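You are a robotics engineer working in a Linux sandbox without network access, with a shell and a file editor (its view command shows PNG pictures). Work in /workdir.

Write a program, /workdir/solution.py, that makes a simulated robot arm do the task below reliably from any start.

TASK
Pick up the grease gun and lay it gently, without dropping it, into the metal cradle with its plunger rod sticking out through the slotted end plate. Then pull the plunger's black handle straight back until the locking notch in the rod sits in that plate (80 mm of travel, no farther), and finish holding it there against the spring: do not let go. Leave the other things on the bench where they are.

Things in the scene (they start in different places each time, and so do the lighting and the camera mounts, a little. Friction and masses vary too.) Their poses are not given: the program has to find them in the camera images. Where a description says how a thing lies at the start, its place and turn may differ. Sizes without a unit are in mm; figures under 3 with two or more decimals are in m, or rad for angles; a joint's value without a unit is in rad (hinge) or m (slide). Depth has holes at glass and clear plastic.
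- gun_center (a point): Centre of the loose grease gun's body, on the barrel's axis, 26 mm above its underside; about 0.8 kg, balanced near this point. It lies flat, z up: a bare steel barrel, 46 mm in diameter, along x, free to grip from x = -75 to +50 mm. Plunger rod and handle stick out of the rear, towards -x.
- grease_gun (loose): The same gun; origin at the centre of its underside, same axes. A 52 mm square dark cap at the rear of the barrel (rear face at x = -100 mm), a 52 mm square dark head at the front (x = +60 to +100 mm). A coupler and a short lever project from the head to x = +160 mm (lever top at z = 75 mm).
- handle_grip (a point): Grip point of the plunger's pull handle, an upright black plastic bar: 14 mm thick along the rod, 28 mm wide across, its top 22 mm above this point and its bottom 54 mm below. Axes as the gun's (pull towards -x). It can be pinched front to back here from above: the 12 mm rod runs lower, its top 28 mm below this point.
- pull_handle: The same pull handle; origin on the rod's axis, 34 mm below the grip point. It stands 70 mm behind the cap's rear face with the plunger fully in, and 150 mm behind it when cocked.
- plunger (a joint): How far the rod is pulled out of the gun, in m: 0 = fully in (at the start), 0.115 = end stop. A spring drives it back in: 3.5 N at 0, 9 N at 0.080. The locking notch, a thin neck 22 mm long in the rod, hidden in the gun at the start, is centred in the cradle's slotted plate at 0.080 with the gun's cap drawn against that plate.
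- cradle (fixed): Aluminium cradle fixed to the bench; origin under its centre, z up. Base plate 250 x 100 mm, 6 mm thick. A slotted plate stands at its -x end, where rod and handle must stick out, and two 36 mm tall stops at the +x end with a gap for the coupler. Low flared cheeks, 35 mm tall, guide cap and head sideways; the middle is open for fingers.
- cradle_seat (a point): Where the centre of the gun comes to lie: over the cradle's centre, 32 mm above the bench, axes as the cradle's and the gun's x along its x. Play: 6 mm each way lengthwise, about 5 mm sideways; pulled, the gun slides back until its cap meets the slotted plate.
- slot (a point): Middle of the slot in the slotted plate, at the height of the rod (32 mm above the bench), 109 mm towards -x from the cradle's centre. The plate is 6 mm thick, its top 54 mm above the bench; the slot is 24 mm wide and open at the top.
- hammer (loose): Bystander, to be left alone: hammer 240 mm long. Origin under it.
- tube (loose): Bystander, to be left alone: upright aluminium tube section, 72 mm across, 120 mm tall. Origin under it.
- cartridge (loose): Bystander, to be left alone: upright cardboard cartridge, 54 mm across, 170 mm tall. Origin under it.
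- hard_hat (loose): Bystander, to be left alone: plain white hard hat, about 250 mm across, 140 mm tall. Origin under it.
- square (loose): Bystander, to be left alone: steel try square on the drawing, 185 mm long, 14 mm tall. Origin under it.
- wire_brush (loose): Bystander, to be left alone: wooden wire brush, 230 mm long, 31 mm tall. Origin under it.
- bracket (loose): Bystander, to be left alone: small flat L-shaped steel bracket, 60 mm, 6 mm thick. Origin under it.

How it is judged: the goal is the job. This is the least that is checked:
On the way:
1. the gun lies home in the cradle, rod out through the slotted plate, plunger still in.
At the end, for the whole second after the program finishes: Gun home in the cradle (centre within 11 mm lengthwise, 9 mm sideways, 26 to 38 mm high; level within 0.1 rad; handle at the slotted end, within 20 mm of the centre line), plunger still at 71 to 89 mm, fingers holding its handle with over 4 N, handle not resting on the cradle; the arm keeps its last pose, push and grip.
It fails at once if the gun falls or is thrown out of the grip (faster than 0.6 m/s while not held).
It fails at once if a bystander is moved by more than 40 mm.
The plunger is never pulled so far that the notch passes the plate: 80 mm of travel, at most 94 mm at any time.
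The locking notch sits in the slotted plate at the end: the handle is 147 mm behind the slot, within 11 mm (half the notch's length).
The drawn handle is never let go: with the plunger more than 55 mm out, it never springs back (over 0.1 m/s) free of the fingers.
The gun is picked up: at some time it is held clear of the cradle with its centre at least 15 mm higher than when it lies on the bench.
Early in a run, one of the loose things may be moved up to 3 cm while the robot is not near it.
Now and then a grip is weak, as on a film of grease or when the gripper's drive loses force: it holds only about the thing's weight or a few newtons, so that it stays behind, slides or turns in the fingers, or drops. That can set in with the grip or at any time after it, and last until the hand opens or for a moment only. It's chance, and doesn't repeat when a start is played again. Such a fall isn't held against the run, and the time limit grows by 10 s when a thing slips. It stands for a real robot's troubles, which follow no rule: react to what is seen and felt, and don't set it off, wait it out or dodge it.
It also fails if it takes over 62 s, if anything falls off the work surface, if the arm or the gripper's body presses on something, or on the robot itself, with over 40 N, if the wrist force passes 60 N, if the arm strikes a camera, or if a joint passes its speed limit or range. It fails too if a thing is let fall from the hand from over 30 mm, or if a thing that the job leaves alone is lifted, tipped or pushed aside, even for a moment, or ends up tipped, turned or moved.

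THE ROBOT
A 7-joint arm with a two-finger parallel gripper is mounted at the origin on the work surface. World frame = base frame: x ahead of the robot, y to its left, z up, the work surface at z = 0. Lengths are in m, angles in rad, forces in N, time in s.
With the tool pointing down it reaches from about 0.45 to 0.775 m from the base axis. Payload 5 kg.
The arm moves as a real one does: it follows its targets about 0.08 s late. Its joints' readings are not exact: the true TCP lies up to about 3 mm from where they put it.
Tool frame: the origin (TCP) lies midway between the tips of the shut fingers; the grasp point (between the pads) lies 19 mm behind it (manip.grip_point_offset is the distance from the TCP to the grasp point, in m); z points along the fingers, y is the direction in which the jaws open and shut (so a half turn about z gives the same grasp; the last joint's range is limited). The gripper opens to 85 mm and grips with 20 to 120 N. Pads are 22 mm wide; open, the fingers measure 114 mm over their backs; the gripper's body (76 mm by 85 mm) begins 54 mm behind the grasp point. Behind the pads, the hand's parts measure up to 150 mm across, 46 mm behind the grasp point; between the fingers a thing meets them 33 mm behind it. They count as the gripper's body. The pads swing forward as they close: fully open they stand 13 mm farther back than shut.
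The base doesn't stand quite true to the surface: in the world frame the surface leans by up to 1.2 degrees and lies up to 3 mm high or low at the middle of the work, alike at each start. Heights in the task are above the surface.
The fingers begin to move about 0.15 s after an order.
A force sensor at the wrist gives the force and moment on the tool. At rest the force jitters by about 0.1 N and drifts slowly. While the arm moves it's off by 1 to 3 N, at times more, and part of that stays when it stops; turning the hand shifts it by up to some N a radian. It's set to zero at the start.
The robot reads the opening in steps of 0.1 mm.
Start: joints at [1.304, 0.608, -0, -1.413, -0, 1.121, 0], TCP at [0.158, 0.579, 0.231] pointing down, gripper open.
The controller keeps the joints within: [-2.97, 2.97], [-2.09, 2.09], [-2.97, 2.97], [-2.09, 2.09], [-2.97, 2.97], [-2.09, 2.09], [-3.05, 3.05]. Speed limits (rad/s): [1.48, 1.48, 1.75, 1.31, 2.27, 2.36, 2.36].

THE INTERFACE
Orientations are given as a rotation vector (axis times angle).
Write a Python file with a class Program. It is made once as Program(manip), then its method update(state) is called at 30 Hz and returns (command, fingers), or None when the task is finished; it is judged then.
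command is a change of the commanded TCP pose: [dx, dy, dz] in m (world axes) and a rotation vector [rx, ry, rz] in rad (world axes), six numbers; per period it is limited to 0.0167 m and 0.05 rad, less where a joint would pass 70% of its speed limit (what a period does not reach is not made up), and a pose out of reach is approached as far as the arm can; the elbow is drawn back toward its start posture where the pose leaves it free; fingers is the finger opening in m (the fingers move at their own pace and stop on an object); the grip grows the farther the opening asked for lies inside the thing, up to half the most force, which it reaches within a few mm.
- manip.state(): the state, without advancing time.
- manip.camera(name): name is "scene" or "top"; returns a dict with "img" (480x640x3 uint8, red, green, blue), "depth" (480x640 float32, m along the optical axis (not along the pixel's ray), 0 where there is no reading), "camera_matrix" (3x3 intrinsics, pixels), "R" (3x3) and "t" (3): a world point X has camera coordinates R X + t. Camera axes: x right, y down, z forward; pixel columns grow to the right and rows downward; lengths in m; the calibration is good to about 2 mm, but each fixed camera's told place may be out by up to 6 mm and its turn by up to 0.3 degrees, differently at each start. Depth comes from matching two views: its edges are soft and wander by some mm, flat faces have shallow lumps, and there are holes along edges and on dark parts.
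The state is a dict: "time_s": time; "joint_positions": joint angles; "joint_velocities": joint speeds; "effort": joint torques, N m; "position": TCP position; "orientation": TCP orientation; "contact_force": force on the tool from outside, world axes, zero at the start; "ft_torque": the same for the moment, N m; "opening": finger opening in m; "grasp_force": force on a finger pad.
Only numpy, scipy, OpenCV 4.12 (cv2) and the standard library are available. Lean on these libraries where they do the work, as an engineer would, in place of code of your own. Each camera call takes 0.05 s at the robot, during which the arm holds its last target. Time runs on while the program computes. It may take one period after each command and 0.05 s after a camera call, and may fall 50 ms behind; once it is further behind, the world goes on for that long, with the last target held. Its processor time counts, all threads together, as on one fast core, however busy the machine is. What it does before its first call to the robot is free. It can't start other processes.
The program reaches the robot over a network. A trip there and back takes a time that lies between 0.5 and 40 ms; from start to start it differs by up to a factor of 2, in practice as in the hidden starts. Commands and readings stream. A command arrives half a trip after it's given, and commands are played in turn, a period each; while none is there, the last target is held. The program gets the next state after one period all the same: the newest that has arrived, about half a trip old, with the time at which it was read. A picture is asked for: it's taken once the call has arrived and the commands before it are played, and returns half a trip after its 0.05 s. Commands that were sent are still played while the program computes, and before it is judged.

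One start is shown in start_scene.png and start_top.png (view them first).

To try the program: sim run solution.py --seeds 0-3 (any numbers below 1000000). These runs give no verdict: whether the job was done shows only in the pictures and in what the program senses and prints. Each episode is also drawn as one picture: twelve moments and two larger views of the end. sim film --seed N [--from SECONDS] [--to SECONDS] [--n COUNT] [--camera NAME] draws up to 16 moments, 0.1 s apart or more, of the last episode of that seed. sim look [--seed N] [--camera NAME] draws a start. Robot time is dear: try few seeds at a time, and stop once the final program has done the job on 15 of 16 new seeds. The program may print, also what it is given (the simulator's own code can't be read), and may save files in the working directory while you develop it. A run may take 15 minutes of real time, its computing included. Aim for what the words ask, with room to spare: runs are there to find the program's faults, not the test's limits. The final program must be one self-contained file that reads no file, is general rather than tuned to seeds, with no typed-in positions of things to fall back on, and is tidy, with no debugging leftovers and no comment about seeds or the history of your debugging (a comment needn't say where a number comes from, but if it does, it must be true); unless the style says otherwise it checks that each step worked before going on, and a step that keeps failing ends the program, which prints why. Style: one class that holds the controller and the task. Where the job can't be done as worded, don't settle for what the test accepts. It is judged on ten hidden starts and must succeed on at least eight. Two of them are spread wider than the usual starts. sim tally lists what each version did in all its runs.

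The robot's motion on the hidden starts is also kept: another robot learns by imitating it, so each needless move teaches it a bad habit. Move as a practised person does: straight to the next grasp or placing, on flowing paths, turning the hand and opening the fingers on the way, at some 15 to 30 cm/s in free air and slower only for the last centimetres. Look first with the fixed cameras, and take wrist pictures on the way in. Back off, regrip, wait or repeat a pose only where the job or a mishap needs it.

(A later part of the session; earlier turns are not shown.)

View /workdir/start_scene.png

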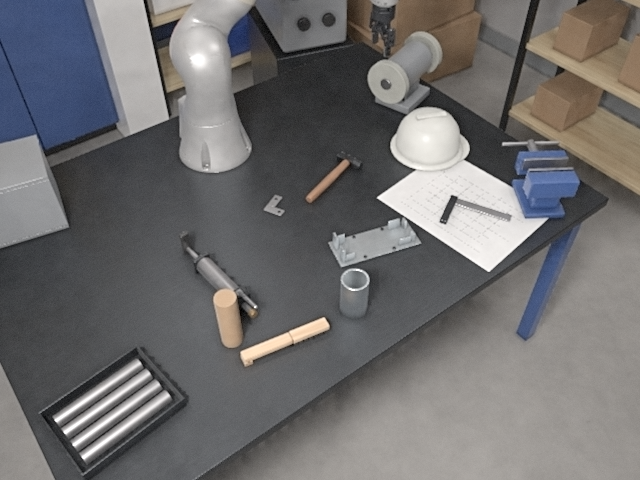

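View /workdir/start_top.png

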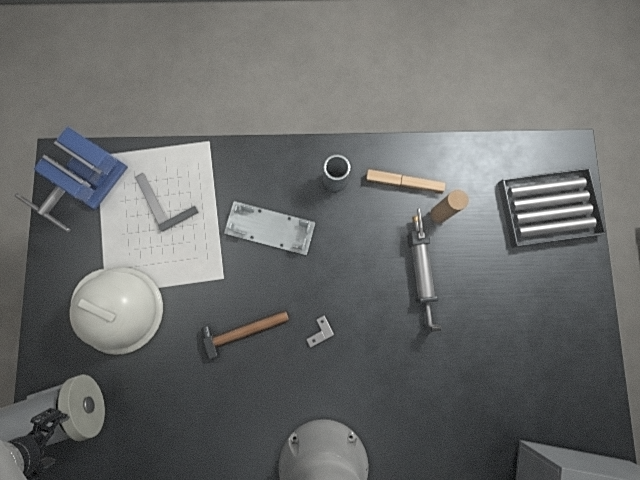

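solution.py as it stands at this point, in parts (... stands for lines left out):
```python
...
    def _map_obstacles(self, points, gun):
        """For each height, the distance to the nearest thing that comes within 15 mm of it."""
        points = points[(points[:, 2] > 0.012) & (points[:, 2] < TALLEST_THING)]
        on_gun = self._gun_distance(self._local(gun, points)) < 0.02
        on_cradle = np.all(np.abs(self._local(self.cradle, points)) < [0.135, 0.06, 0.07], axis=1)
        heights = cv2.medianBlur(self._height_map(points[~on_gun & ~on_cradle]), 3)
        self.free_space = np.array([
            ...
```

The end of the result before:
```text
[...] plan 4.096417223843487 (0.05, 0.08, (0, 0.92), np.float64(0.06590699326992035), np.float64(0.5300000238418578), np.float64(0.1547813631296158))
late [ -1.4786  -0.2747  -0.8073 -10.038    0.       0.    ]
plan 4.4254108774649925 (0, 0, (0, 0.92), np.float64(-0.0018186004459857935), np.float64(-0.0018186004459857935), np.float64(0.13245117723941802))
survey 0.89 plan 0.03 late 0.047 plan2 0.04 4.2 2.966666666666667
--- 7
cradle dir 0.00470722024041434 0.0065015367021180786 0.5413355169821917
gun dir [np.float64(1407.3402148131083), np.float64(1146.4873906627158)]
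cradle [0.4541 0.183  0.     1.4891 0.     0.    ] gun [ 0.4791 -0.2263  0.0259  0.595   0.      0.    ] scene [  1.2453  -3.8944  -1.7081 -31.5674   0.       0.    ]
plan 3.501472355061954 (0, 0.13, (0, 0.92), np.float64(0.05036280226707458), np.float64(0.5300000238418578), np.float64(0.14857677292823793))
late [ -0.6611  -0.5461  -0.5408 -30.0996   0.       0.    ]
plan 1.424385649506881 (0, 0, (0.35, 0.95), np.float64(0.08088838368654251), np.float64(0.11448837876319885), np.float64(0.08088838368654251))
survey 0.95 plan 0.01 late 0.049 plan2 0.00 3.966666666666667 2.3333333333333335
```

```bash
cd /workdir; python3 - <<'E'
s=open('solution.py').read()
s=s.replace("""        on_gun = self._gun_distance(self._local(gun, points)) < 0.02
""","""        x, y, z = self._local(gun, points).T
        on_gun = (np.hypot(x - x.clip(-0.17, 0.15), y) < 0.05) & (z < 0.07)
""")
open('solution.py','w').write(s)
E
cat > logger.py <<'E'


import pickle as _pk, time as _tm, os as _os
_Base = Program
class _Cam:
    def __init__(s, m, o): s.m, s.o, s.grip_point_offset = m, o, m.grip_point_offset
    def camera(s, n):
        c = s.m.camera(n); s.o.shots.append((n, s.o.state['time_s'], c, getattr(s.o,'pose',None))); return c
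    def state(s): return s.m.state()
class Program(_Base):
    def __init__(s, m):
        s.shots, s.log = [], []
        super().__init__(_Cam(m, s))
    def _phase(s):
        g, n = s.steps, []
        while g is not None and hasattr(g, 'gi_code'):
            n.append(g.gi_code.co_name); g = g.gi_yieldfrom
        return '/'.join(n[1:])
    def inject(s, st, out): return out
    def update(s, st):
        out = super().update(st)
        if out is not None: out = s.inject(st, out)
        if hasattr(s, 'pose'):
            s.log.append(dict(st, cmd=s.pose.copy(), meas=s._measured_pose(), fingers=s.fingers, phase=s._phase()))
        if out is None:
            tag = '%04d' % (int(abs(s.shots[0][2]['t'][0]) * 1e7) % 10000)
            _pk.dump(dict(log=s.log, shots=s.shots, cradle=getattr(s,'cradle',None), state=s.log[0] if s.log else st), open('logs/%s.pkl' % tag, 'wb'))
            print('log', tag)
        return out
E
mkdir -p logs; cat > show.py <<'E'
import pickle,sys,numpy as np
from scipy.spatial.transform import Rotation as R
d=pickle.load(open('logs/%s.pkl'%sys.argv[1],'rb'));a,b,k=[float(x) for x in sys.argv[2:5]]
c=d['cradle'];A=R.from_euler('z',-c[3])
f=lambda v,w=6,p=1:' '.join('%*.*f'%(w,p,x) for x in v)
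for e in [e for e in d['log'] if a<=e['time_s']<=b][::int(k)]:
    print('%5.2f'%e['time_s'],'%-12s'%e['phase'][1:13],f(A.apply(e['meas'][:3]-c[:3])*1e3),'|',f(A.apply(e['cmd'][:3]-e['meas'][:3])*1e3,5),'|',f(A.apply(e['contact_force']),5),'|',f(A.apply(e['ft_torque']),5,2),'|',f([e['fingers']*1e3,e['opening']*1e3,e['grasp_force']],4),'q7 %.2f'%e['joint_positions'][6])
E
cat solution.py logger.py > dev.py; sim run dev.py --seeds 0; ls pics
```

```text
seed 0: ran (16.85 s, 0.3 s of it while the program computed)
  peaks (forces smoothed over 0.04 s; joint_speed as a share of its limit): {'wrist_N': 11.91, 'joint_speed': 0.61}
  printed:
    cradle dir 0.005433685349819733 0.0066697083828734524 0.5729596876104179
    gun dir [np.float64(1362.9414443604965), np.float64(1124.664625006058)]
    cradle [0.68421113 0.11033302 0.         1.25663706 0.         0.        ] gun [ 0.5542948  -0.35217846  0.02475383  4.04464418  0.          0.        ] scene [-2.6924267   8.53813784 -1.37496416 -3.87180561  0.          0.        ]
    plan 4.555979926192649 (0.05, 0.08, (0, 0.92), np.float64(0.06599999886751175), np.float64(0.5300000238418578), np.float64(0.09988837194442748))
    late [  1.76604314 -18.22138749   0.17929433  -9.7299517    0.
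       0.        ]
    plan 2.360695151175239 (0, 0, (0, 0.92), np.float64(0.07945118349790573), np.float64(0.08903257799148559), np.float64(0.13335816812515258))
    touch 0.00571978152021465 0.002219781520214561
    seat -0.001731355375917269 [-4.82927472 -0.28663961 15.56874603] 0.0002783864347984128
    log 1452
seed 0 drawn, picture: /workdir/pics/film_9_0.png
1 run
all_scene.png
all_top.png
b.png
b2.png
c.png
film_9_0.png
h0.png
h1.png
h2.png
h3.png
h4.png
h5.png
h6.png
h7.png
o.png
og.png
```

View /workdir/pics/film_9_0.png

```bash
cd /workdir; python3 show.py 1452 0 5 8; python3 show.py 1452 5 9.3 2; python3 show.py 1452 9.3 12 1;  python3 show.py 1452 12 20 2
```

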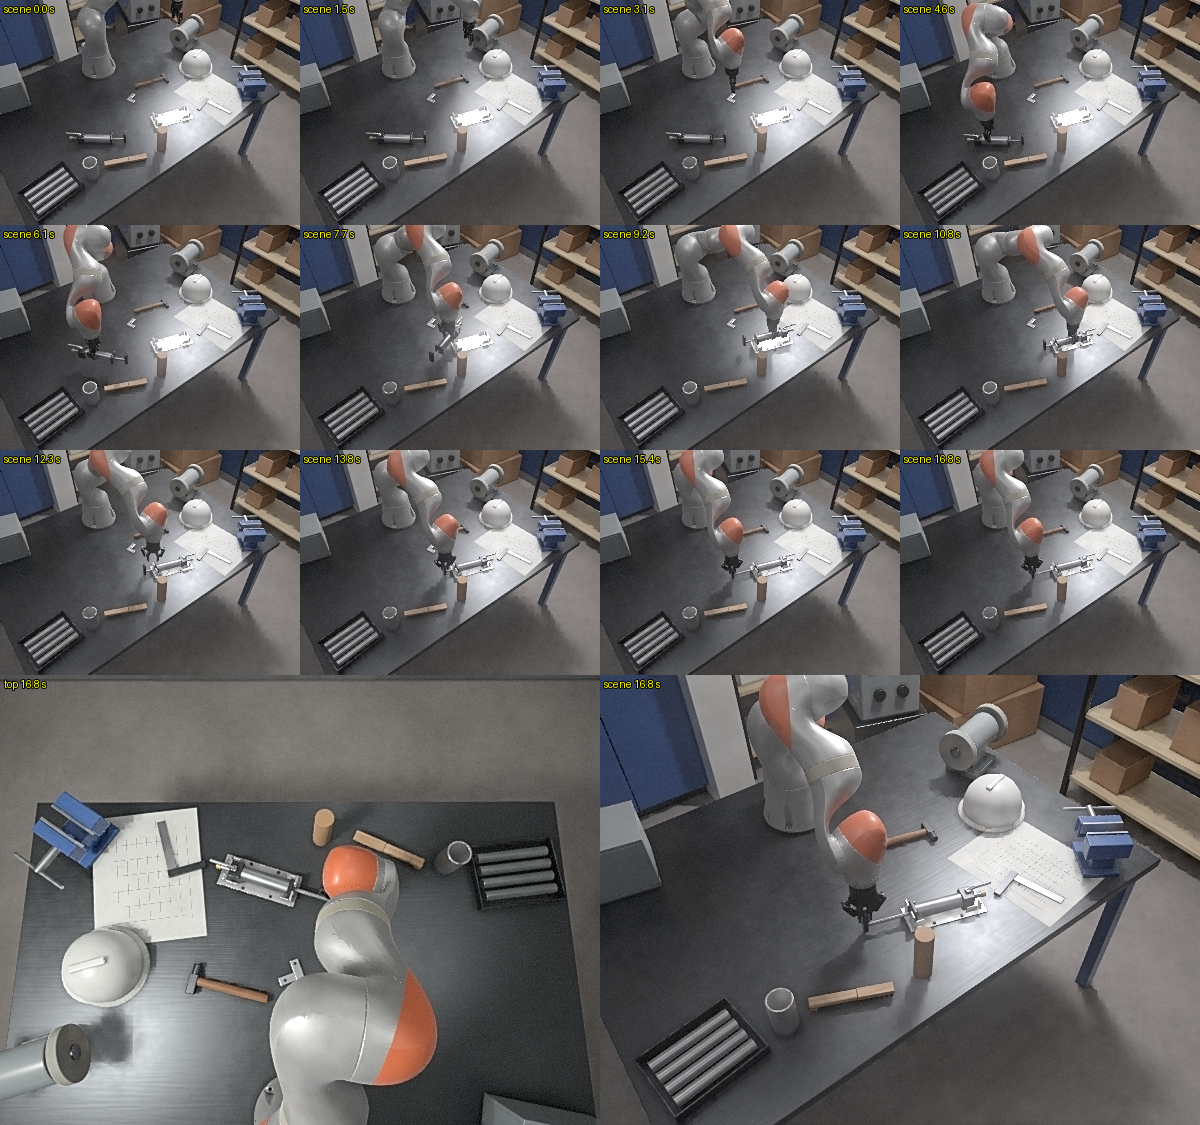

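```text
 0.00 reach_gun/_f  284.0  642.6  253.2 |  -0.8  -1.3  -0.1 |   0.0   0.0   0.0 | -0.00  0.00 -0.00 | 85.0 85.4  0.0 q7 0.00
 0.68 reach_gun/_f  275.3  628.9  252.0 | -11.4 -17.9  -1.5 |   1.0   3.1   0.1 |  0.07 -0.05  0.01 | 85.0 85.0  0.0 q7 -0.02
 0.95 reach_gun/_f  241.2  576.6  247.4 | -19.0 -27.3  -2.5 |  -1.1   0.5  -1.3 |  0.01 -0.01  0.00 | 85.0 85.0  0.0 q7 -0.09
 1.22 reach_gun/_f  196.7  513.6  241.6 | -20.2 -26.4  -2.5 |   1.2  -1.4  -1.4 | -0.02 -0.01 -0.00 | 85.0 85.0  0.0 q7 -0.19
 1.48 reach_gun/_f  149.4  452.8  235.7 | -21.4 -25.5  -2.6 |   1.0  -0.7   0.6 | -0.01 -0.00  0.00 | 85.0 85.0  0.0 q7 -0.31
 1.75 reach_gun/_f   99.3  394.1  229.8 | -22.5 -24.4  -2.6 |   1.2   0.2  -0.6 | -0.02 -0.01 -0.00 | 85.0 85.0  0.0 q7 -0.44
 2.02 reach_gun/_f   46.5  337.9  223.9 | -23.7 -23.3  -2.6 |  -0.0  -0.8   0.0 | -0.02 -0.01 -0.00 | 85.0 85.0  0.0 q7 -0.59
 2.28 reach_gun/_f   -8.9  284.3  218.0 | -24.8 -22.2  -2.6 |   2.2  -1.5   0.6 | -0.03 -0.01 -0.01 | 85.0 85.0  0.0 q7 -0.74
 2.55 reach_gun/_f  -66.8  233.5  212.0 | -25.9 -21.0  -2.6 |   0.1  -0.7  -0.1 | -0.03 -0.00 -0.01 | 85.0 85.0  0.0 q7 -0.90
 2.82 reach_gun/_f -127.1  185.5  206.0 | -26.8 -19.7  -2.6 |   0.9  -1.1  -0.1 | -0.03 -0.01 -0.01 | 85.0 85.0  0.0 q7 -1.05
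 3.08 reach_gun/_f -189.6  140.4  200.1 | -27.8 -18.4  -2.6 |   2.4  -1.5   1.1 | -0.03  0.00 -0.02 | 85.0 85.0  0.0 q7 -1.18
 3.35 reach_gun/_f -254.2   98.3  194.2 | -28.6 -17.1  -2.6 |  -2.0  -1.3   0.0 | -0.04  0.01 -0.01 | 85.0 85.0  0.0 q7 -1.30
 3.62 reach_gun/_f -320.7   59.2  188.3 | -29.3 -15.8  -2.5 |  -0.6  -0.9  -1.8 | -0.05  0.01 -0.00 | 85.0 85.0  0.0 q7 -1.39
 3.94 reach_gun/_f -399.1   18.6  181.7 | -19.9  -9.9  -2.0 |  -2.7  -0.6  -1.4 | -0.02  0.19 -0.01 | 85.0 85.0  0.0 q7 -1.48
 4.21 reach_gun/_f -460.3  -10.9  169.1 | -23.0  -9.9 -24.5 |  -1.4  -4.0   3.7 | -0.10  0.09 -0.01 | 85.0 85.0  0.0 q7 -1.55
 4.47 reach_gun/_f -493.1  -25.0  104.0 |  -3.1  -1.4 -25.6 |   0.8  -2.1  -2.1 | -0.05  0.04 -0.01 | 85.0 85.0  0.0 q7 -1.58
 4.74 reach_gun/_f -496.8  -26.6   53.3 |  -0.0  -0.1 -13.3 |  -0.9  -2.2  -0.5 | -0.05  0.03 -0.01 | 85.0 85.0  0.0 q7 -1.58
 5.01 grip         -496.8  -26.6   31.2 |  -0.0  -0.1  -1.4 |  -0.3  -2.1  -0.8 | -0.04  0.02 -0.01 | 34.0 85.0  0.0 q7 -1.57
 5.08 grip         -496.8  -26.6   29.9 |  -0.0  -0.1  -0.2 |  -0.3  -1.7  -0.8 | -0.05  0.02 -0.01 | 34.0 85.0  0.0 q7 -1.57
 5.14 grip         -496.8  -26.6   29.7 |  -0.0  -0.1   0.0 |  -0.3  -1.5  -0.4 | -0.05  0.02 -0.02 | 34.0 84.5  0.0 q7 -1.57
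 5.21 grip         -496.8  -26.7   29.7 |  -0.0  -0.0   0.0 |  -0.3  -1.6   0.0 | -0.04  0.02 -0.00 | 34.0 76.2  0.0 q7 -1.57
 5.28 grip         -496.8  -26.7   29.7 |   0.0  -0.0   0.0 |  -0.3  -1.6   0.1 | -0.05  0.02 -0.01 | 34.0 67.0  0.0 q7 -1.56
 5.34 grip         -496.8  -26.7   29.7 |   0.0  -0.0   0.0 |  -0.2  -1.6   0.2 | -0.05  0.02 -0.01 | 34.0 57.4  0.0 q7 -1.56
 5.41 grip         -496.8  -26.7   29.8 |   0.0   0.0   0.0 |  -0.1  -1.5   0.0 | -0.04  0.02 -0.01 | 34.0 47.4  0.0 q7 -1.56
 5.47 carry/_follo -496.9  -27.0   30.2 |   0.1   0.3   2.4 |  -0.5  -1.3   8.3 | -0.16  0.09  0.03 | 34.0 44.3 60.6 q7 -1.56
 5.54 carry/_follo -496.8  -26.6   30.8 |  -0.0  -0.1   7.5 |  -0.1  -1.3 -10.7 | -0.01  0.03 -0.00 | 34.0 44.1 62.3 q7 -1.56
 5.61 carry/_follo -496.7  -26.2   34.0 |  -0.1  -0.5  13.2 |   0.4  -1.4 -11.0 | -0.04  0.03 -0.01 | 34.0 44.1 62.3 q7 -1.56
 5.67 carry/_follo -496.6  -26.1   40.5 |  -0.1  -0.5  18.7 |   0.2  -2.4 -10.5 | -0.06  0.04 -0.02 | 34.0 44.1 62.3 q7 -1.55
 5.74 carry/_follo -496.6  -26.2   50.1 |   0.1  -0.5  24.0 |  -0.6  -2.5 -10.0 | -0.05  0.04 -0.01 | 34.0 44.1 62.3 q7 -1.55
 5.81 carry/_follo -496.5  -26.2   62.9 |   1.8  -0.4  29.3 |  -0.5  -2.7 -10.4 | -0.06  0.05 -0.00 | 34.0 44.1 62.3 q7 -1.55
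 5.88 carry/_follo -495.9  -26.2   78.8 |   9.9   0.1  28.1 |  -2.4  -2.8  -9.6 | -0.07  0.18  0.02 | 34.0 44.1 62.4 q7 -1.54
 5.94 carry/_follo -492.2  -26.1   95.9 |  19.1   0.7  14.5 |  -4.3  -3.1  -3.4 | -0.03  0.52  0.06 | 34.0 44.1 62.5 q7 -1.51
 6.01 carry/_follo -482.5  -26.1  106.8 |  22.5   1.4   4.2 |  -1.1  -2.5  -2.3 | -0.10  0.23  0.01 | 34.0 44.1 62.6 q7 -1.44
 6.08 carry/_follo -469.7  -25.4  110.1 |  22.6   1.3   0.9 |   0.9  -1.8  -6.8 | -0.06  0.04 -0.01 | 34.0 44.1 62.5 q7 -1.36
 6.14 carry/_follo -456.5  -24.4  110.6 |  22.5   1.1   0.4 |  -0.3  -1.3  -8.2 | -0.09  0.04 -0.01 | 34.0 44.1 62.5 q7 -1.27
 6.21 carry/_follo -443.4  -23.6  110.6 |  22.4   1.0   0.4 |  -2.0  -1.8  -8.3 | -0.08  0.06 -0.01 | 34.0 44.1 62.5 q7 -1.18
 6.28 carry/_follo -430.3  -22.9  110.6 |  22.4   1.0   0.4 |  -1.7  -1.5  -8.9 | -0.09  0.05 -0.03 | 34.0 44.1 62.5 q7 -1.09
 6.34 carry/_follo -417.3  -22.2  110.6 |  22.4   1.0   0.4 |  -2.1  -2.5  -8.1 | -0.11  0.07 -0.03 | 34.0 44.1 62.5 q7 -1.00
 6.41 carry/_follo -404.3  -21.5  110.6 |  22.4   1.0   0.4 |  -1.6  -3.2  -9.3 | -0.12  0.09 -0.02 | 34.0 44.1 62.5 q7 -0.91
 6.47 carry/_follo -391.3  -20.8  110.6 |  22.4   1.0   0.4 |  -2.0  -2.9  -8.8 | -0.13  0.07 -0.02 | 34.0 44.1 62.5 q7 -0.82
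 6.54 carry/_follo -378.3  -20.1  110.6 |  22.4   1.0   0.4 |  -3.9  -3.1  -8.9 | -0.12  0.10 -0.03 | 34.0 44.1 62.5 q7 -0.73
 6.61 carry/_follo -365.3  -19.4  110.6 |  22.4   1.0   0.4 |  -2.8  -3.5  -9.1 | -0.12  0.10 -0.04 | 34.0 44.1 62.5 q7 -0.64
 6.67 carry/_follo -352.3  -18.7  110.6 |  22.4   1.0   0.4 |  -2.8  -5.0  -8.4 | -0.12  0.12 -0.03 | 34.0 44.1 62.5 q7 -0.55
 6.74 carry/_follo -339.3  -18.0  110.6 |  22.4   1.0   0.4 |  -3.2  -4.5  -8.3 | -0.12  0.13 -0.03 | 34.0 44.1 62.5 q7 -0.46
 6.81 carry/_follo -326.3  -17.4  110.7 |  22.4   1.0   0.3 |  -4.2  -5.6  -9.1 | -0.16  0.13 -0.04 | 34.0 44.1 62.5 q7 -0.37
 6.88 carry/_follo -313.3  -16.6  110.6 |  22.4   1.0   0.4 |  -3.5  -5.7  -7.1 | -0.12  0.14 -0.04 | 34.0 44.1 62.5 q7 -0.27
 6.94 carry/_follo -300.3  -15.9  110.6 |  22.4   1.0   0.4 |  -3.4  -4.6  -8.1 | -0.16  0.15 -0.05 | 34.0 44.1 62.5 q7 -0.18
 7.01 carry/_follo -287.2  -15.3  110.6 |  22.5   1.0   0.4 |  -4.4  -4.5  -8.1 | -0.16  0.16 -0.06 | 34.0 44.1 62.5 q7 -0.09
 7.08 carry/_follo -274.2  -14.6  110.6 |  22.5   1.0   0.4 |  -4.5  -4.7  -7.7 | -0.15  0.17 -0.06 | 34.0 44.1 62.5 q7 0.01
 7.14 carry/_follo -261.2  -13.9  110.6 |  22.5   1.0   0.4 |  -4.0  -3.9  -6.7 | -0.13  0.18 -0.06 | 34.0 44.1 62.5 q7 0.10
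 7.21 carry/_follo -248.2  -13.2  110.6 |  22.5   1.0   0.4 |  -4.7  -4.1  -8.5 | -0.14  0.20 -0.06 | 34.0 44.1 62.5 q7 0.19
 7.28 carry/_follo -235.2  -12.5  110.6 |  22.5   1.0   0.4 |  -6.2  -4.4 -10.1 | -0.15  0.20 -0.08 | 34.0 44.1 62.5 q7 0.29
 7.34 carry/_follo -222.2  -11.8  110.6 |  22.5   1.0   0.4 |  -5.7  -6.7  -8.6 | -0.14  0.21 -0.07 | 34.0 44.1 62.5 q7 0.38
 7.41 carry/_follo -209.2  -11.1  110.6 |  22.5   1.0   0.4 |  -4.7  -3.1  -8.4 | -0.14  0.23 -0.07 | 34.0 44.1 62.5 q7 0.48
 7.47 carry/_follo -196.2  -10.4  110.6 |  22.5   1.0   0.4 |  -5.5  -3.1  -8.7 | -0.15  0.23 -0.07 | 34.0 44.1 62.5 q7 0.57
 7.54 carry/_follo -183.2   -9.7  110.6 |  22.5   1.0   0.4 |  -5.6  -4.0  -9.8 | -0.12  0.24 -0.07 | 34.0 44.1 62.5 q7 0.66
 7.61 carry/_follo -170.2   -9.0  110.6 |  22.5   1.0   0.4 |  -6.9  -3.4 -10.2 | -0.11  0.25 -0.07 | 34.0 44.1 62.5 q7 0.76
 7.67 carry/_follo -157.1   -8.3  110.6 |  22.5   1.0   0.4 |  -7.6  -1.9  -9.6 | -0.10  0.26 -0.08 | 34.0 44.1 62.5 q7 0.86
 7.74 carry/_follo -144.1   -7.6  110.6 |  22.5   1.0   0.4 |  -6.7  -2.4  -8.7 | -0.10  0.26 -0.08 | 34.0 44.1 62.5 q7 0.95
 7.81 carry/_follo -131.1   -6.9  110.6 |  22.5   1.0   0.4 |  -6.0  -3.7  -9.6 | -0.10  0.26 -0.08 | 34.0 44.1 62.5 q7 1.05
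 7.88 carry/_follo -118.1   -6.2  110.6 |  22.5   1.0   0.4 |  -6.2  -2.7  -7.8 | -0.09  0.27 -0.08 | 34.0 44.1 62.5 q7 1.14
 7.94 carry/_follo -105.1   -5.6  110.6 |  22.6   1.0   0.4 |  -7.5  -1.5  -7.7 | -0.08  0.29 -0.08 | 34.0 44.1 62.5 q7 1.24
 8.01 carry/_follo  -92.1   -4.9  110.6 |  22.7   1.0   0.4 |  -9.2  -1.9  -9.8 | -0.07  0.28 -0.07 | 34.0 44.1 62.5 q7 1.34
 8.07 carry/_follo  -79.0   -4.2  110.6 |  22.6   1.0   0.4 |  -6.7  -1.3  -9.5 | -0.07  0.28 -0.08 | 34.0 44.1 62.5 q7 1.43
 8.14 carry/_follo  -66.0   -3.5  110.6 |  23.1   1.0   0.3 |  -9.4  -0.4  -9.2 | -0.04  0.27 -0.08 | 34.0 44.1 62.4 q7 1.53
 8.21 carry/_follo  -52.8   -2.8  110.6 |  23.9   1.1  -0.2 |  -8.1   1.2  -8.1 | -0.05  0.33 -0.10 | 34.0 44.1 62.4 q7 1.62
 8.28 carry/_follo  -39.1   -2.1  110.3 |  22.8   1.0  -2.1 |  -8.2  -1.6  -8.6 | -0.04  0.29 -0.12 | 34.0 44.1 62.4 q7 1.69
 8.34 carry/_follo  -25.5   -1.4  109.3 |  18.9   0.8  -6.2 |  -8.5  -0.7  -6.2 | -0.03  0.20 -0.11 | 34.0 44.1 62.4 q7 1.75
 8.41 carry/_follo  -13.7   -0.8  106.3 |  12.5   0.5 -10.8 |  -6.5  -0.9  -6.4 | -0.03  0.06 -0.10 | 34.0 44.1 62.4 q7 1.79
 8.47 carry/_follo   -5.2   -0.3  100.4 |   6.3   0.2 -12.1 |  -6.2  -0.0  -7.4 | -0.03  0.02 -0.07 | 34.0 44.1 62.5 q7 1.81
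 8.54 carry/_follo   -0.8    0.1   93.1 |   2.9  -0.1 -10.5 |  -6.3  -0.8  -9.9 | -0.02  0.10 -0.07 | 34.0 44.1 62.5 q7 1.83
 8.61 carry/_follo    1.2    0.3   86.4 |   1.5  -0.3  -7.7 |  -8.6  -1.1 -11.1 | -0.02  0.21 -0.07 | 34.0 44.1 62.5 q7 1.83
 8.68 carry/_follo    2.1    0.4   81.2 |   0.8  -0.4  -4.7 |  -8.4  -1.3 -10.7 | -0.04  0.25 -0.07 | 34.0 44.1 62.5 q7 1.84
 8.74 seat            2.5    0.4   77.8 |   0.5  -0.4  -1.8 |  -7.8  -1.5  -9.8 | -0.04  0.25 -0.07 | 34.0 44.1 62.5 q7 1.85
 8.81 seat            2.8    0.4   76.0 |   0.2  -0.4   0.0 |  -8.0  -1.0 -10.3 | -0.03  0.27 -0.08 | 34.0 44.1 62.5 q7 1.85
 8.88 seat            2.8    0.4   75.6 |  -0.8  -0.4   0.4 |  -8.0  -0.9  -9.4 | -0.04  0.27 -0.08 | 34.0 44.1 62.5 q7 1.86
 8.94 seat            2.5    0.3   75.5 |  -1.5  -0.3   0.5 |  -8.1  -0.5  -9.1 | -0.02  0.23 -0.07 | 34.0 44.1 62.5 q7 1.86
 9.01 seat            1.6    0.3   75.6 |  -1.6  -0.3   0.4 |  -8.3  -0.8  -8.5 | -0.03  0.27 -0.07 | 34.0 44.1 62.5 q7 1.86
 9.07 seat            0.6    0.3   75.6 |  -1.6  -0.3   0.4 |  -8.8  -0.7  -8.8 | -0.02  0.30 -0.07 | 34.0 44.1 62.5 q7 1.87
 9.14 seat           -0.3    0.3   75.6 |   1.0  -0.3   0.4 |  -1.2  -0.3  -7.6 |  0.04 -1.12  0.01 | 34.0 44.1 62.5 q7 1.87
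 9.21 seat           -0.2    0.3   75.7 |   1.6  -0.3  -3.1 |  -7.7  -0.2  -8.0 |  0.03 -0.05 -0.03 | 34.0 44.1 62.5 q7 1.87
 9.28 seat            0.8    0.1   74.4 |   0.6  -0.1  -5.0 |  -7.5  -1.1  -7.2 | -0.06  0.24 -0.07 | 34.0 44.1 62.5 q7 1.88
 9.31 seat            1.2    0.2   73.0 |   0.3  -0.2  -5.3 |  -8.1  -1.0  -8.8 | -0.02  0.22 -0.08 | 34.0 44.1 62.5 q7 1.88
 9.34 seat            1.3    0.2   71.4 |   0.1  -0.2  -5.4 |  -7.5  -1.3  -8.9 | -0.04  0.21 -0.08 | 34.0 44.1 62.5 q7 1.88
 9.38 seat            1.3    0.3   69.7 |   0.1  -0.3  -5.4 |  -8.1  -0.9  -8.8 | -0.03  0.26 -0.07 | 34.0 44.1 62.5 q7 1.89
 9.41 seat            1.3    0.3   68.0 |   0.1  -0.3  -5.3 |  -8.5  -0.4  -8.2 | -0.02  0.30 -0.08 | 34.0 44.1 62.5 q7 1.89
 9.44 seat            1.3    0.3   66.3 |   0.1  -0.3  -5.3 |  -8.0  -0.4  -8.2 | -0.02  0.29 -0.07 | 34.0 44.1 62.5 q7 1.89
 9.47 seat            1.3    0.3   64.7 |   0.1  -0.3  -5.3 |  -8.7  -1.2  -8.6 | -0.03  0.27 -0.07 | 34.0 44.1 62.5 q7 1.89
 9.51 seat            1.3    0.3   63.0 |   0.1  -0.3  -5.3 |  -8.2  -0.6  -9.3 | -0.03  0.26 -0.07 | 34.0 44.1 62.5 q7 1.89
 9.54 seat            1.3    0.3   61.3 |   0.1  -0.3  -5.3 |  -8.2  -1.2  -9.8 | -0.02  0.29 -0.08 | 34.0 44.1 62.5 q7 1.90
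 9.57 seat            1.3    0.3   59.7 |   0.1  -0.3  -5.3 |  -8.2  -1.1  -9.1 | -0.02  0.28 -0.08 | 34.0 44.1 62.5 q7 1.90
 9.61 seat            1.3    0.3   58.0 |   0.1  -0.3  -5.3 |  -8.4  -1.9  -7.9 | -0.04  0.28 -0.07 | 34.0 44.1 62.5 q7 1.90
 9.64 seat            1.3    0.3   56.3 |   0.2  -0.3  -5.2 |  -8.8  -2.1  -8.6 | -0.03  0.29 -0.08 | 34.0 44.1 62.5 q7 1.90
 9.68 seat            1.3    0.3   54.7 |   0.1  -0.3  -5.0 |  -8.8  -1.6  -8.3 | -0.05  0.30 -0.08 | 34.0 44.1 62.5 q7 1.90
 9.71 seat            1.3    0.3   53.0 |   0.2  -0.3  -4.6 |  -8.6  -0.7  -9.5 | -0.03  0.29 -0.08 | 34.0 44.1 62.5 q7 1.90
 9.74 seat            1.3    0.3   51.4 |   0.2  -0.3  -4.2 |  -8.3  -1.1  -9.4 | -0.04  0.28 -0.07 | 34.0 44.1 62.5 q7 1.91
 9.78 seat            1.3    0.3   50.0 |   0.2  -0.3  -3.7 |  -8.2  -0.9  -9.4 | -0.04  0.28 -0.08 | 34.0 44.1 62.5 q7 1.91
 9.81 seat            1.3    0.3   48.6 |   0.2  -0.3  -3.3 |  -8.5  -0.9  -9.3 | -0.05  0.29 -0.08 | 34.0 44.1 62.5 q7 1.91
 9.84 seat            1.3    0.3   47.4 |   0.2  -0.3  -2.9 |  -8.0  -0.9  -8.8 | -0.05  0.27 -0.07 | 34.0 44.1 62.5 q7 1.91
 9.88 seat            1.3    0.3   46.3 |   0.2  -0.3  -2.6 |  -8.2  -0.6  -9.1 | -0.04  0.28 -0.08 | 34.0 44.1 62.5 q7 1.91
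 9.91 seat            1.3    0.3   45.4 |   0.2  -0.3  -2.3 |  -8.0  -0.6  -9.3 | -0.03  0.28 -0.07 | 34.0 44.1 62.5 q7 1.91
 9.94 seat            1.3    0.3   44.5 |   0.2  -0.3  -2.0 |  -8.1  -0.6  -9.3 | -0.04  0.29 -0.07 | 34.0 44.1 62.5 q7 1.92
 9.97 seat            1.3    0.3   43.7 |   0.2  -0.3  -1.8 |  -8.5  -0.1  -9.1 | -0.03  0.30 -0.09 | 34.0 44.1 62.5 q7 1.92
10.01 seat            1.3    0.3   43.0 |   0.2  -0.3  -1.6 |  -8.2  -0.3  -9.7 | -0.02  0.29 -0.08 | 34.0 44.1 62.5 q7 1.92
10.04 seat            1.3    0.3   42.3 |   0.2  -0.3  -1.4 |  -7.9  -0.5  -9.3 | -0.03  0.29 -0.08 | 34.0 44.1 62.5 q7 1.92
10.07 seat            1.3    0.3   41.8 |   0.2  -0.3  -1.3 |  -7.8  -0.6  -9.2 | -0.03  0.29 -0.08 | 34.0 44.1 62.5 q7 1.92
10.11 seat            1.3    0.3   41.2 |   0.2  -0.3  -1.3 |  -8.1  -0.9  -8.9 | -0.03  0.28 -0.08 | 34.0 44.1 62.5 q7 1.92
10.14 seat            1.3    0.3   40.7 |   0.2  -0.3  -1.3 |  -7.6  -0.9  -9.2 | -0.04  0.27 -0.07 | 34.0 44.1 62.5 q7 1.92
10.18 seat            1.3    0.3   40.2 |   0.2  -0.3  -1.3 |  -7.8  -0.8  -8.9 | -0.04  0.28 -0.07 | 34.0 44.1 62.5 q7 1.93
10.21 seat            1.3    0.3   39.7 |   0.2  -0.3  -1.3 |  -8.1  -0.5  -9.1 | -0.03  0.28 -0.08 | 34.0 44.1 62.5 q7 1.93
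10.24 seat            1.3    0.3   39.2 |   0.2  -0.3  -1.3 |  -8.0  -0.3  -8.8 | -0.03  0.28 -0.08 | 34.0 44.1 62.5 q7 1.93
10.28 seat            1.3    0.3   38.7 |   0.2  -0.3  -1.3 |  -8.8  -0.7  -8.9 | -0.04  0.29 -0.08 | 34.0 44.1 62.5 q7 1.93
10.31 seat            1.3    0.3   38.2 |   0.2  -0.3  -1.3 |  -8.6  -1.1  -9.0 | -0.04  0.28 -0.08 | 34.0 44.1 62.5 q7 1.93
10.34 seat            1.3    0.3   37.7 |   0.2  -0.3  -1.3 |  -8.5  -0.9  -9.2 | -0.03  0.28 -0.08 | 34.0 44.1 62.5 q7 1.93
10.38 seat            1.3    0.3   37.2 |   0.2  -0.3  -1.3 |  -8.5  -0.9  -9.0 | -0.04  0.29 -0.07 | 34.0 44.1 62.5 q7 1.94
10.41 seat            1.3    0.3   36.7 |   0.2  -0.3  -1.3 |  -8.1  -0.4  -8.8 | -0.03  0.27 -0.08 | 34.0 44.1 62.5 q7 1.94
10.44 seat            1.3    0.3   36.2 |   0.2  -0.3  -1.3 |  -7.8  -0.5  -8.9 | -0.02  0.28 -0.07 | 34.0 44.1 62.5 q7 1.94
10.47 seat            1.3    0.3   35.7 |   0.1  -0.3  -1.3 |  -7.8  -1.1  -8.6 | -0.04  0.31 -0.08 | 34.0 44.1 62.4 q7 1.94
10.51 seat            1.3    0.3   35.3 |   0.1  -0.3   0.0 |  -9.9   4.0   5.8 |  0.55  0.66 -0.06 | 34.0 44.1 64.1 q7 1.94
10.54 seat            1.3    0.1   35.1 |   0.1  -0.1   0.2 | -10.3   3.7  14.2 |  0.51  0.81 -0.06 | 66.0 44.1 64.9 q7 1.94
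10.57 seat            1.4    0.0   35.2 |   0.0  -0.0   0.1 |  -9.8   2.5   8.5 |  0.31  0.70 -0.07 | 66.0 44.1 64.2 q7 1.94
10.61 seat            1.4   -0.0   35.3 |   0.0   0.0   0.0 |  -9.0   0.8   2.3 |  0.07  0.51 -0.06 | 66.0 44.1 63.6 q7 1.94
10.64 seat            1.4   -0.0   35.3 |   0.0   0.0  -0.0 |  -8.7   0.2   0.8 | -0.05  0.47 -0.06 | 66.0 44.1 63.4 q7 1.95
10.68 seat            1.4   -0.0   35.3 |   0.0   0.0  -0.0 |  -8.5   0.0   0.6 | -0.09  0.46 -0.06 | 66.0 44.1 63.4 q7 1.95
10.71 seat            1.4   -0.0   35.3 |   0.0   0.0  -0.0 |  -8.1  -1.1  -5.2 | -0.26  0.33 -0.09 | 66.0 44.7 41.6 q7 1.95
10.74 seat            1.4    0.1   35.2 |   0.1  -0.1   0.1 |  -8.3  -0.7   0.6 | -0.00  0.28 -0.08 | 66.0 48.8  0.0 q7 1.95
10.78 seat            1.4    0.0   35.2 |   0.0  -0.0   0.1 |  -8.3  -0.6   0.3 | -0.03  0.29 -0.08 | 66.0 53.7  0.0 q7 1.95
10.81 reach_handle    1.4    0.0   35.2 |   0.0  -0.0   1.0 |  -8.3  -0.6   0.3 | -0.02  0.29 -0.08 | 66.0 58.5  0.0 q7 1.95
10.84 reach_handle    1.4   -0.0   35.3 |   0.0  -0.0   2.5 |  -8.1  -0.8  -0.1 | -0.03  0.28 -0.07 | 66.0 63.3  0.0 q7 1.95
10.88 reach_handle    1.4    0.1   35.5 |   0.0  -0.1   4.7 |  -8.4  -0.5  -0.7 | -0.01  0.29 -0.06 | 66.0 65.7  0.0 q7 1.96
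10.91 reach_handle    1.4    0.1   36.1 |   0.1  -0.1   7.2 |  -8.3  -1.4  -1.2 | -0.02  0.27 -0.08 | 66.0 65.9  0.0 q7 1.96
10.94 reach_handle    1.4    0.1   37.4 |   0.1  -0.1   9.8 |  -8.5  -1.1  -1.9 | -0.01  0.29 -0.08 | 66.0 66.0  0.0 q7 1.96
10.97 reach_handle    1.3    0.2   39.4 |   0.1  -0.2  12.5 |  -8.5  -1.1  -1.5 | -0.02  0.29 -0.08 | 66.0 66.0  0.0 q7 1.96
11.01 reach_handle    1.3    0.2   42.2 |   0.1  -0.2  15.2 |  -8.5  -0.9  -1.7 | -0.03  0.29 -0.07 | 66.0 66.0  0.0 q7 1.96
11.04 reach_handle    1.3    0.2   45.8 |   0.1  -0.2  17.9 |  -8.7  -1.6  -1.1 | -0.02  0.30 -0.08 | 66.0 66.0  0.0 q7 1.96
11.07 reach_handle    1.3    0.2   50.1 |   0.1  -0.2  20.6 |  -8.2  -0.8  -2.7 | -0.00  0.29 -0.08 | 66.0 66.0  0.0 q7 1.96
11.11 reach_handle    1.3    0.2   55.2 |   0.1  -0.2  23.2 |  -9.4  -1.3  -2.3 | -0.02  0.29 -0.08 | 66.0 66.0  0.0 q7 1.96
11.14 reach_handle    1.3    0.2   61.1 |   0.0  -0.2  25.9 |  -8.6   0.5  -1.3 | -0.01  0.29 -0.08 | 66.0 66.0  0.0 q7 1.97
11.18 reach_handle    1.4    0.2   67.8 |  -0.1  -0.2  28.6 |  -8.1   1.1  -2.0 | -0.02  0.29 -0.07 | 42.0 66.0  0.0 q7 1.97
11.21 reach_handle    1.4    0.1   75.3 |  -0.6  -0.1  30.8 |  -7.0   0.5  -2.6 | -0.03  0.28 -0.08 | 42.0 66.0  0.0 q7 1.97
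11.24 reach_handle    1.3    0.1   83.5 |  -2.2  -0.1  32.0 |  -7.3  -0.2  -1.4 | -0.01  0.28 -0.08 | 42.0 66.0  0.0 q7 1.97
11.28 reach_handle    1.2    0.1   92.4 |  -5.7  -0.1  29.5 |  -7.9   0.1   0.1 | -0.01  0.26 -0.07 | 42.0 66.0  0.0 q7 1.97
11.31 reach_handle    0.6    0.1  101.7 |  -9.4  -0.1  22.4 |  -8.5  -1.0   1.0 | -0.02  0.21 -0.09 | 42.0 66.0  0.0 q7 1.96
11.34 reach_handle   -0.7    0.0  110.4 | -12.3  -0.0  14.3 |  -6.1   0.2   2.6 |  0.02  0.15 -0.09 | 42.0 65.5  0.0 q7 1.95
11.38 reach_handle   -3.3   -0.2  117.4 | -14.0   0.2   7.6 |  -7.3  -1.3   5.1 | -0.03  0.20 -0.08 | 42.0 61.3  0.0 q7 1.92
11.41 reach_handle   -6.8   -0.4  121.7 | -14.7   0.4   3.3 |  -8.7  -2.5   2.0 | -0.04  0.24 -0.08 | 42.0 56.5  0.0 q7 1.89
11.44 reach_handle  -10.9   -0.4  123.8 | -14.9   0.4   1.2 |  -9.3  -1.7  -0.0 | -0.03  0.27 -0.07 | 42.0 51.6  0.0 q7 1.85
11.47 reach_handle  -15.2   -0.3  124.7 | -14.9   0.3   0.3 |  -8.2  -1.9  -1.9 | -0.04  0.28 -0.08 | 42.0 46.6  0.0 q7 1.81
11.51 reach_handle  -19.5   -0.2  125.0 | -14.8   0.2   0.0 |  -8.1  -1.8  -1.7 | -0.04  0.27 -0.08 | 42.0 42.7  0.0 q7 1.77
11.54 reach_handle  -23.8   -0.1  125.0 | -14.7   0.1  -0.0 |  -9.3  -2.3  -1.7 | -0.06  0.27 -0.09 | 42.0 42.0  0.0 q7 1.73
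11.57 reach_handle  -28.1   -0.1  125.0 | -14.7   0.1  -0.0 |  -7.9  -2.0   0.2 | -0.06  0.27 -0.07 | 42.0 42.0  0.0 q7 1.69
11.61 reach_handle  -32.4   -0.1  125.0 | -14.6   0.1  -0.0 |  -8.9  -1.4   0.1 | -0.05  0.28 -0.08 | 42.0 42.0  0.0 q7 1.64
11.64 reach_handle  -36.6   -0.0  125.0 | -14.6   0.0  -0.0 |  -8.8  -2.8   2.3 | -0.06  0.26 -0.08 | 42.0 42.0  0.0 q7 1.60
11.68 reach_handle  -40.9   -0.0  125.0 | -14.6   0.0   0.0 |  -8.9  -2.6   1.1 | -0.07  0.29 -0.09 | 42.0 42.0  0.0 q7 1.56
11.71 reach_handle  -45.1   -0.0  125.0 | -14.6   0.0   0.0 |  -8.4  -2.4   0.5 | -0.08  0.27 -0.08 | 42.0 42.0  0.0 q7 1.52
11.74 reach_handle  -49.4   -0.0  125.0 | -14.6   0.0   0.0 |  -9.9  -4.4   0.2 | -0.07  0.28 -0.08 | 42.0 42.0  0.0 q7 1.48
11.78 reach_handle  -53.6   -0.0  125.0 | -14.6   0.0   0.0 |  -8.6  -2.9   0.7 | -0.09  0.25 -0.07 | 42.0 42.0  0.0 q7 1.43
11.81 reach_handle  -57.8   -0.0  125.0 | -14.6   0.0   0.0 |  -8.3  -2.3   0.6 | -0.09  0.27 -0.08 | 42.0 42.0  0.0 q7 1.39
11.84 reach_handle  -62.1   -0.0  125.0 | -14.6   0.0   0.0 |  -8.5  -2.8   0.4 | -0.10  0.26 -0.08 | 42.0 42.0  0.0 q7 1.35
11.88 reach_handle  -66.3   -0.0  125.0 | -14.6   0.0   0.0 |  -8.8  -2.6  -0.4 | -0.10  0.24 -0.08 | 42.0 42.0  0.0 q7 1.31
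11.91 reach_handle  -70.6   -0.0  125.0 | -14.6   0.0   0.0 |  -6.7  -4.7   0.9 | -0.11  0.24 -0.07 | 42.0 42.0  0.0 q7 1.27
11.94 reach_handle  -74.8   -0.0  125.0 | -14.6   0.0   0.0 |  -7.1  -5.2  -0.5 | -0.10  0.25 -0.09 | 42.0 42.0  0.0 q7 1.22
11.97 reach_handle  -79.0   -0.0  125.0 | -14.6   0.0   0.0 |  -7.5  -4.5  -0.5 | -0.11  0.24 -0.07 | 42.0 42.0  0.0 q7 1.18
12.01 reach_handle  -83.3   -0.0  125.0 | -14.6   0.0   0.0 |  -7.5  -3.7  -1.2 | -0.12  0.24 -0.07 | 42.0 42.0  0.0 q7 1.14
12.07 reach_handle  -91.8   -0.0  125.0 | -14.6   0.0   0.0 |  -5.6  -4.3  -0.5 | -0.13  0.22 -0.08 | 42.0 42.0  0.0 q7 1.05
12.14 reach_handle -100.3   -0.0  125.0 | -14.6   0.0   0.0 |  -6.2  -5.2  -0.8 | -0.14  0.22 -0.07 | 42.0 42.0  0.0 q7 0.97
12.21 reach_handle -108.8   -0.0  125.0 | -14.6   0.0   0.0 |  -7.0  -5.0   0.7 | -0.13  0.20 -0.07 | 42.0 42.0  0.0 q7 0.88
12.28 reach_handle -117.2   -0.0  125.0 | -14.6   0.0   0.0 |  -3.9  -3.5  -0.3 | -0.13  0.19 -0.06 | 42.0 42.0  0.0 q7 0.80
12.34 reach_handle -125.7   -0.0  125.0 | -14.6   0.0   0.0 |  -3.9  -4.2   0.4 | -0.13  0.17 -0.06 | 42.0 42.0  0.0 q7 0.71
12.41 reach_handle -134.2   -0.0  125.0 | -14.3   0.0  -0.2 |  -3.9  -3.1  -0.5 | -0.15  0.16 -0.06 | 42.0 42.0  0.0 q7 0.63
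12.47 reach_handle -142.6   -0.0  124.9 | -14.7   0.0  -1.8 |  -3.9  -3.1   1.0 | -0.16  0.15 -0.07 | 42.0 42.0  0.0 q7 0.54
12.54 reach_handle -150.9   -0.1  124.3 | -14.5   0.1 -10.4 |  -2.3  -4.0   2.1 | -0.13  0.13 -0.06 | 42.0 42.0  0.0 q7 0.47
12.61 reach_handle -159.6   -0.3  120.2 |  -8.2   0.3 -18.4 |  -3.5  -3.2   3.5 | -0.15  0.20 -0.05 | 42.0 42.0  0.0 q7 0.40
12.68 reach_handle -165.8   -0.4  110.2 |  -2.6   0.4 -19.1 |  -6.5  -4.3   0.0 | -0.15  0.26 -0.05 | 42.0 42.0  0.0 q7 0.37
12.74 reach_handle -167.9   -0.2   99.0 |  -0.7   0.2 -16.8 |  -4.8  -4.3   0.3 | -0.15  0.16 -0.05 | 42.0 42.0  0.0 q7 0.35
12.81 reach_handle -168.5   -0.0   88.8 |  -0.1   0.0 -13.7 |  -3.8  -3.9  -0.7 | -0.15  0.15 -0.05 | 42.0 42.0  0.0 q7 0.35
12.88 reach_handle -168.6    0.0   80.5 |   0.0  -0.0 -10.6 |  -3.8  -4.1  -0.8 | -0.16  0.14 -0.05 | 42.0 42.0  0.0 q7 0.35
12.94 reach_handle -168.6    0.1   73.8 |   0.0  -0.1  -7.5 |  -4.0  -4.8  -0.8 | -0.15  0.14 -0.06 | 42.0 42.0  0.0 q7 0.35
13.01 reach_handle -168.6    0.1   68.9 |   0.0  -0.1  -4.5 |  -4.4  -5.2  -0.7 | -0.16  0.14 -0.06 | 42.0 42.0  0.0 q7 0.34
13.07 pinch_handle -168.6    0.1   65.9 |   0.0  -0.1  -1.6 |  -3.3  -5.2  -0.5 | -0.16  0.13 -0.05 | 42.0 42.0  0.0 q7 0.34
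13.14 pinch_handle -168.6    0.1   64.5 |   0.0  -0.1  -0.3 |  -4.0  -4.8  -0.4 | -0.15  0.13 -0.06 | 42.0 42.0  0.0 q7 0.34
13.21 pinch_handle -168.6    0.1   64.3 |   0.0  -0.1   0.0 |  -3.7  -4.6   0.1 | -0.15  0.15 -0.05 | 39.0 42.0  0.0 q7 0.34
13.28 pinch_handle -168.6    0.0   64.2 |   0.0  -0.0   0.0 |  -3.8  -4.5  -0.1 | -0.14  0.14 -0.06 | 36.0 42.0  0.0 q7 0.33
13.34 pinch_handle -168.6    0.0   64.3 |   0.0  -0.0   0.0 |  -3.8  -4.5   0.0 | -0.14  0.14 -0.05 | 33.0 41.4  0.0 q7 0.33
13.41 pinch_handle -168.6   -0.0   64.3 |  -0.0  -0.0   0.0 |  -3.9  -4.6  -0.0 | -0.14  0.13 -0.05 | 30.0 38.6  0.0 q7 0.33
13.47 pinch_handle -168.6   -0.0   64.3 |  -0.0  -0.0   0.0 |  -3.8  -4.5  -0.1 | -0.15  0.14 -0.05 | 27.0 35.6  0.0 q7 0.33
13.54 pinch_handle -168.6   -0.0   64.3 |   0.0   0.0   0.0 |  -3.8  -4.4   0.0 | -0.15  0.13 -0.05 | 24.0 32.6  0.0 q7 0.32
13.61 pinch_handle -168.6   -0.0   64.3 |   0.0   0.0   0.0 |  -3.7  -4.5   0.1 | -0.14  0.15 -0.05 | 21.0 29.5  0.0 q7 0.32
13.68 pinch_handle -168.6   -0.0   64.3 |   0.0  -0.0   0.0 |  -3.7  -4.5   0.1 | -0.15  0.14 -0.05 | 18.0 26.5  0.0 q7 0.32
13.74 pinch_handle -168.6   -0.0   64.3 |   0.0  -0.0   0.0 |  -9.9  -3.6   3.3 | -0.06  1.61 -0.01 | 15.0 23.6  3.5 q7 0.32
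13.81 pinch_handle -168.7   -0.0   64.3 |   0.1   0.0  -0.0 |  -8.6  -4.1   3.0 | -0.10  1.55 -0.00 | 12.0 20.6  3.7 q7 0.32
13.88 pinch_handle -168.7   -0.0   64.3 |   0.2   0.0  -0.0 |  -7.4  -4.3   2.5 | -0.11  1.39  0.00 |  9.0 17.6  3.4 q7 0.31
13.94 pinch_handle -168.7   -0.0   64.3 |   0.2   0.0  -0.0 |  -7.3  -4.2   2.2 | -0.11  1.35  0.00 |  6.0 14.6  3.3 q7 0.31
14.01 pull/_follow -168.7   -0.0   64.3 |  -1.8   0.0  -0.1 |  -4.6  -3.3   3.3 |  0.06  0.55  0.16 |  6.0 13.3 58.3 q7 0.31
14.07 pull/_follow -169.2   -0.0   64.3 |  -6.1   0.0  -0.1 |   0.1  -3.8   2.4 |  0.00 -0.14  0.10 |  6.0 13.3 58.3 q7 0.31
14.14 pull/_follow -171.7    0.0   64.3 |  -8.9  -0.0  -0.1 |   0.9  -4.3   1.5 | -0.09 -0.22 -0.06 |  6.0 13.3 58.3 q7 0.30
14.21 pull/_follow -176.5   -0.0   64.3 |  -9.5   0.0  -0.1 |   1.0  -5.1   1.6 | -0.13 -0.45  0.01 |  6.0 13.3 58.3 q7 0.29
14.28 pull/_follow -181.7    0.0   64.3 |  -9.6  -0.0  -0.1 |   0.5  -4.0   1.2 |  0.05 -0.49  0.03 |  6.0 13.3 58.3 q7 0.28
14.34 pull/_follow -187.0    0.0   64.3 |  -9.6  -0.0  -0.1 |   1.4  -3.8   1.7 |  0.07 -0.56  0.02 |  6.0 13.3 58.3 q7 0.27
14.41 pull/_follow -192.3    0.0   64.3 |  -9.6  -0.0  -0.1 |   1.4  -4.9   1.6 |  0.05 -0.63  0.03 |  6.0 13.3 58.4 q7 0.26
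14.47 pull/_follow -197.6   -0.0   64.4 |  -9.7   0.0  -0.1 |   2.1  -4.0   2.1 |  0.02 -0.70  0.04 |  6.0 13.3 58.4 q7 0.25
14.54 pull/_follow -202.9   -0.1   64.4 |  -9.7   0.1  -0.1 |   2.2  -4.3   2.3 | -0.04 -0.77  0.05 |  6.0 13.3 58.4 q7 0.24
14.61 pull/_follow -208.2   -0.1   64.4 |  -9.7   0.1  -0.1 |   2.4  -4.9   2.6 | -0.10 -0.85  0.06 |  6.0 13.3 58.5 q7 0.23
14.68 pull/_follow -213.5   -0.1   64.4 |  -9.8   0.1  -0.1 |   3.4  -4.5   2.1 | -0.08 -0.94  0.07 |  6.0 13.3 58.5 q7 0.22
14.74 pull/_follow -218.8   -0.1   64.4 |  -9.8   0.1  -0.1 |   3.0  -4.4   2.2 | -0.09 -1.01  0.08 |  6.0 13.3 58.5 q7 0.21
14.81 pull/_follow -224.1   -0.1   64.4 |  -9.8   0.1  -0.1 |   4.6  -4.6   3.2 | -0.10 -1.09  0.08 |  6.0 13.3 58.5 q7 0.20
14.88 pull/_follow -229.4   -0.1   64.4 |  -9.9   0.1  -0.1 |   3.4  -5.0   1.4 | -0.10 -1.15  0.08 |  6.0 13.3 58.5 q7 0.19
14.94 pull/_follow -234.7   -0.1   64.4 |  -9.4   0.1  -0.1 |   4.0  -4.2   2.0 | -0.12 -1.24  0.09 |  6.0 13.3 58.5 q7 0.18
15.01 pull/_follow -239.9   -0.1   64.4 |  -7.3   0.1  -0.1 |   3.8  -4.4   1.7 | -0.12 -1.31  0.10 |  6.0 13.3 58.5 q7 0.18
15.07 pull/_follow -244.1   -0.1   64.4 |  -4.4   0.1  -0.1 |   4.5  -4.2   2.6 | -0.12 -1.32  0.10 |  6.0 13.3 58.5 q7 0.17
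15.14 pull         -246.7   -0.1   64.4 |  -1.8   0.1  -0.1 |   4.4  -3.8   2.2 | -0.11 -1.35  0.11 |  6.0 13.3 58.5 q7 0.16
15.21 pull         -247.7   -0.1   64.4 |  -0.9   0.1  -0.1 |   4.6  -4.6   2.3 | -0.14 -1.37  0.11 |  6.0 13.3 58.5 q7 0.16
15.28 pull         -247.8   -0.1   64.4 |  -0.8   0.1  -0.1 |   5.0  -4.8   2.1 | -0.15 -1.36  0.08 |  6.0 13.3 58.5 q7 0.16
15.34 pull         -247.8   -0.1   64.4 |  -0.8   0.1  -0.1 |   5.1  -4.8   2.0 | -0.15 -1.35  0.09 |  6.0 13.3 58.5 q7 0.16
15.41 pull         -247.8   -0.1   64.4 |  -0.8   0.1  -0.1 |   5.0  -4.9   2.2 | -0.16 -1.34  0.09 |  6.0 13.3 58.5 q7 0.16
15.47 pull         -247.8   -0.1   64.4 |  -0.8   0.1  -0.1 |   5.0  -4.9   2.1 | -0.16 -1.34  0.08 |  6.0 13.3 58.5 q7 0.15
15.54              -247.8   -0.1   64.4 |  -0.8   0.1  -0.1 |   5.0  -4.9   2.1 | -0.16 -1.34  0.09 |  6.0 13.3 58.5 q7 0.15
```

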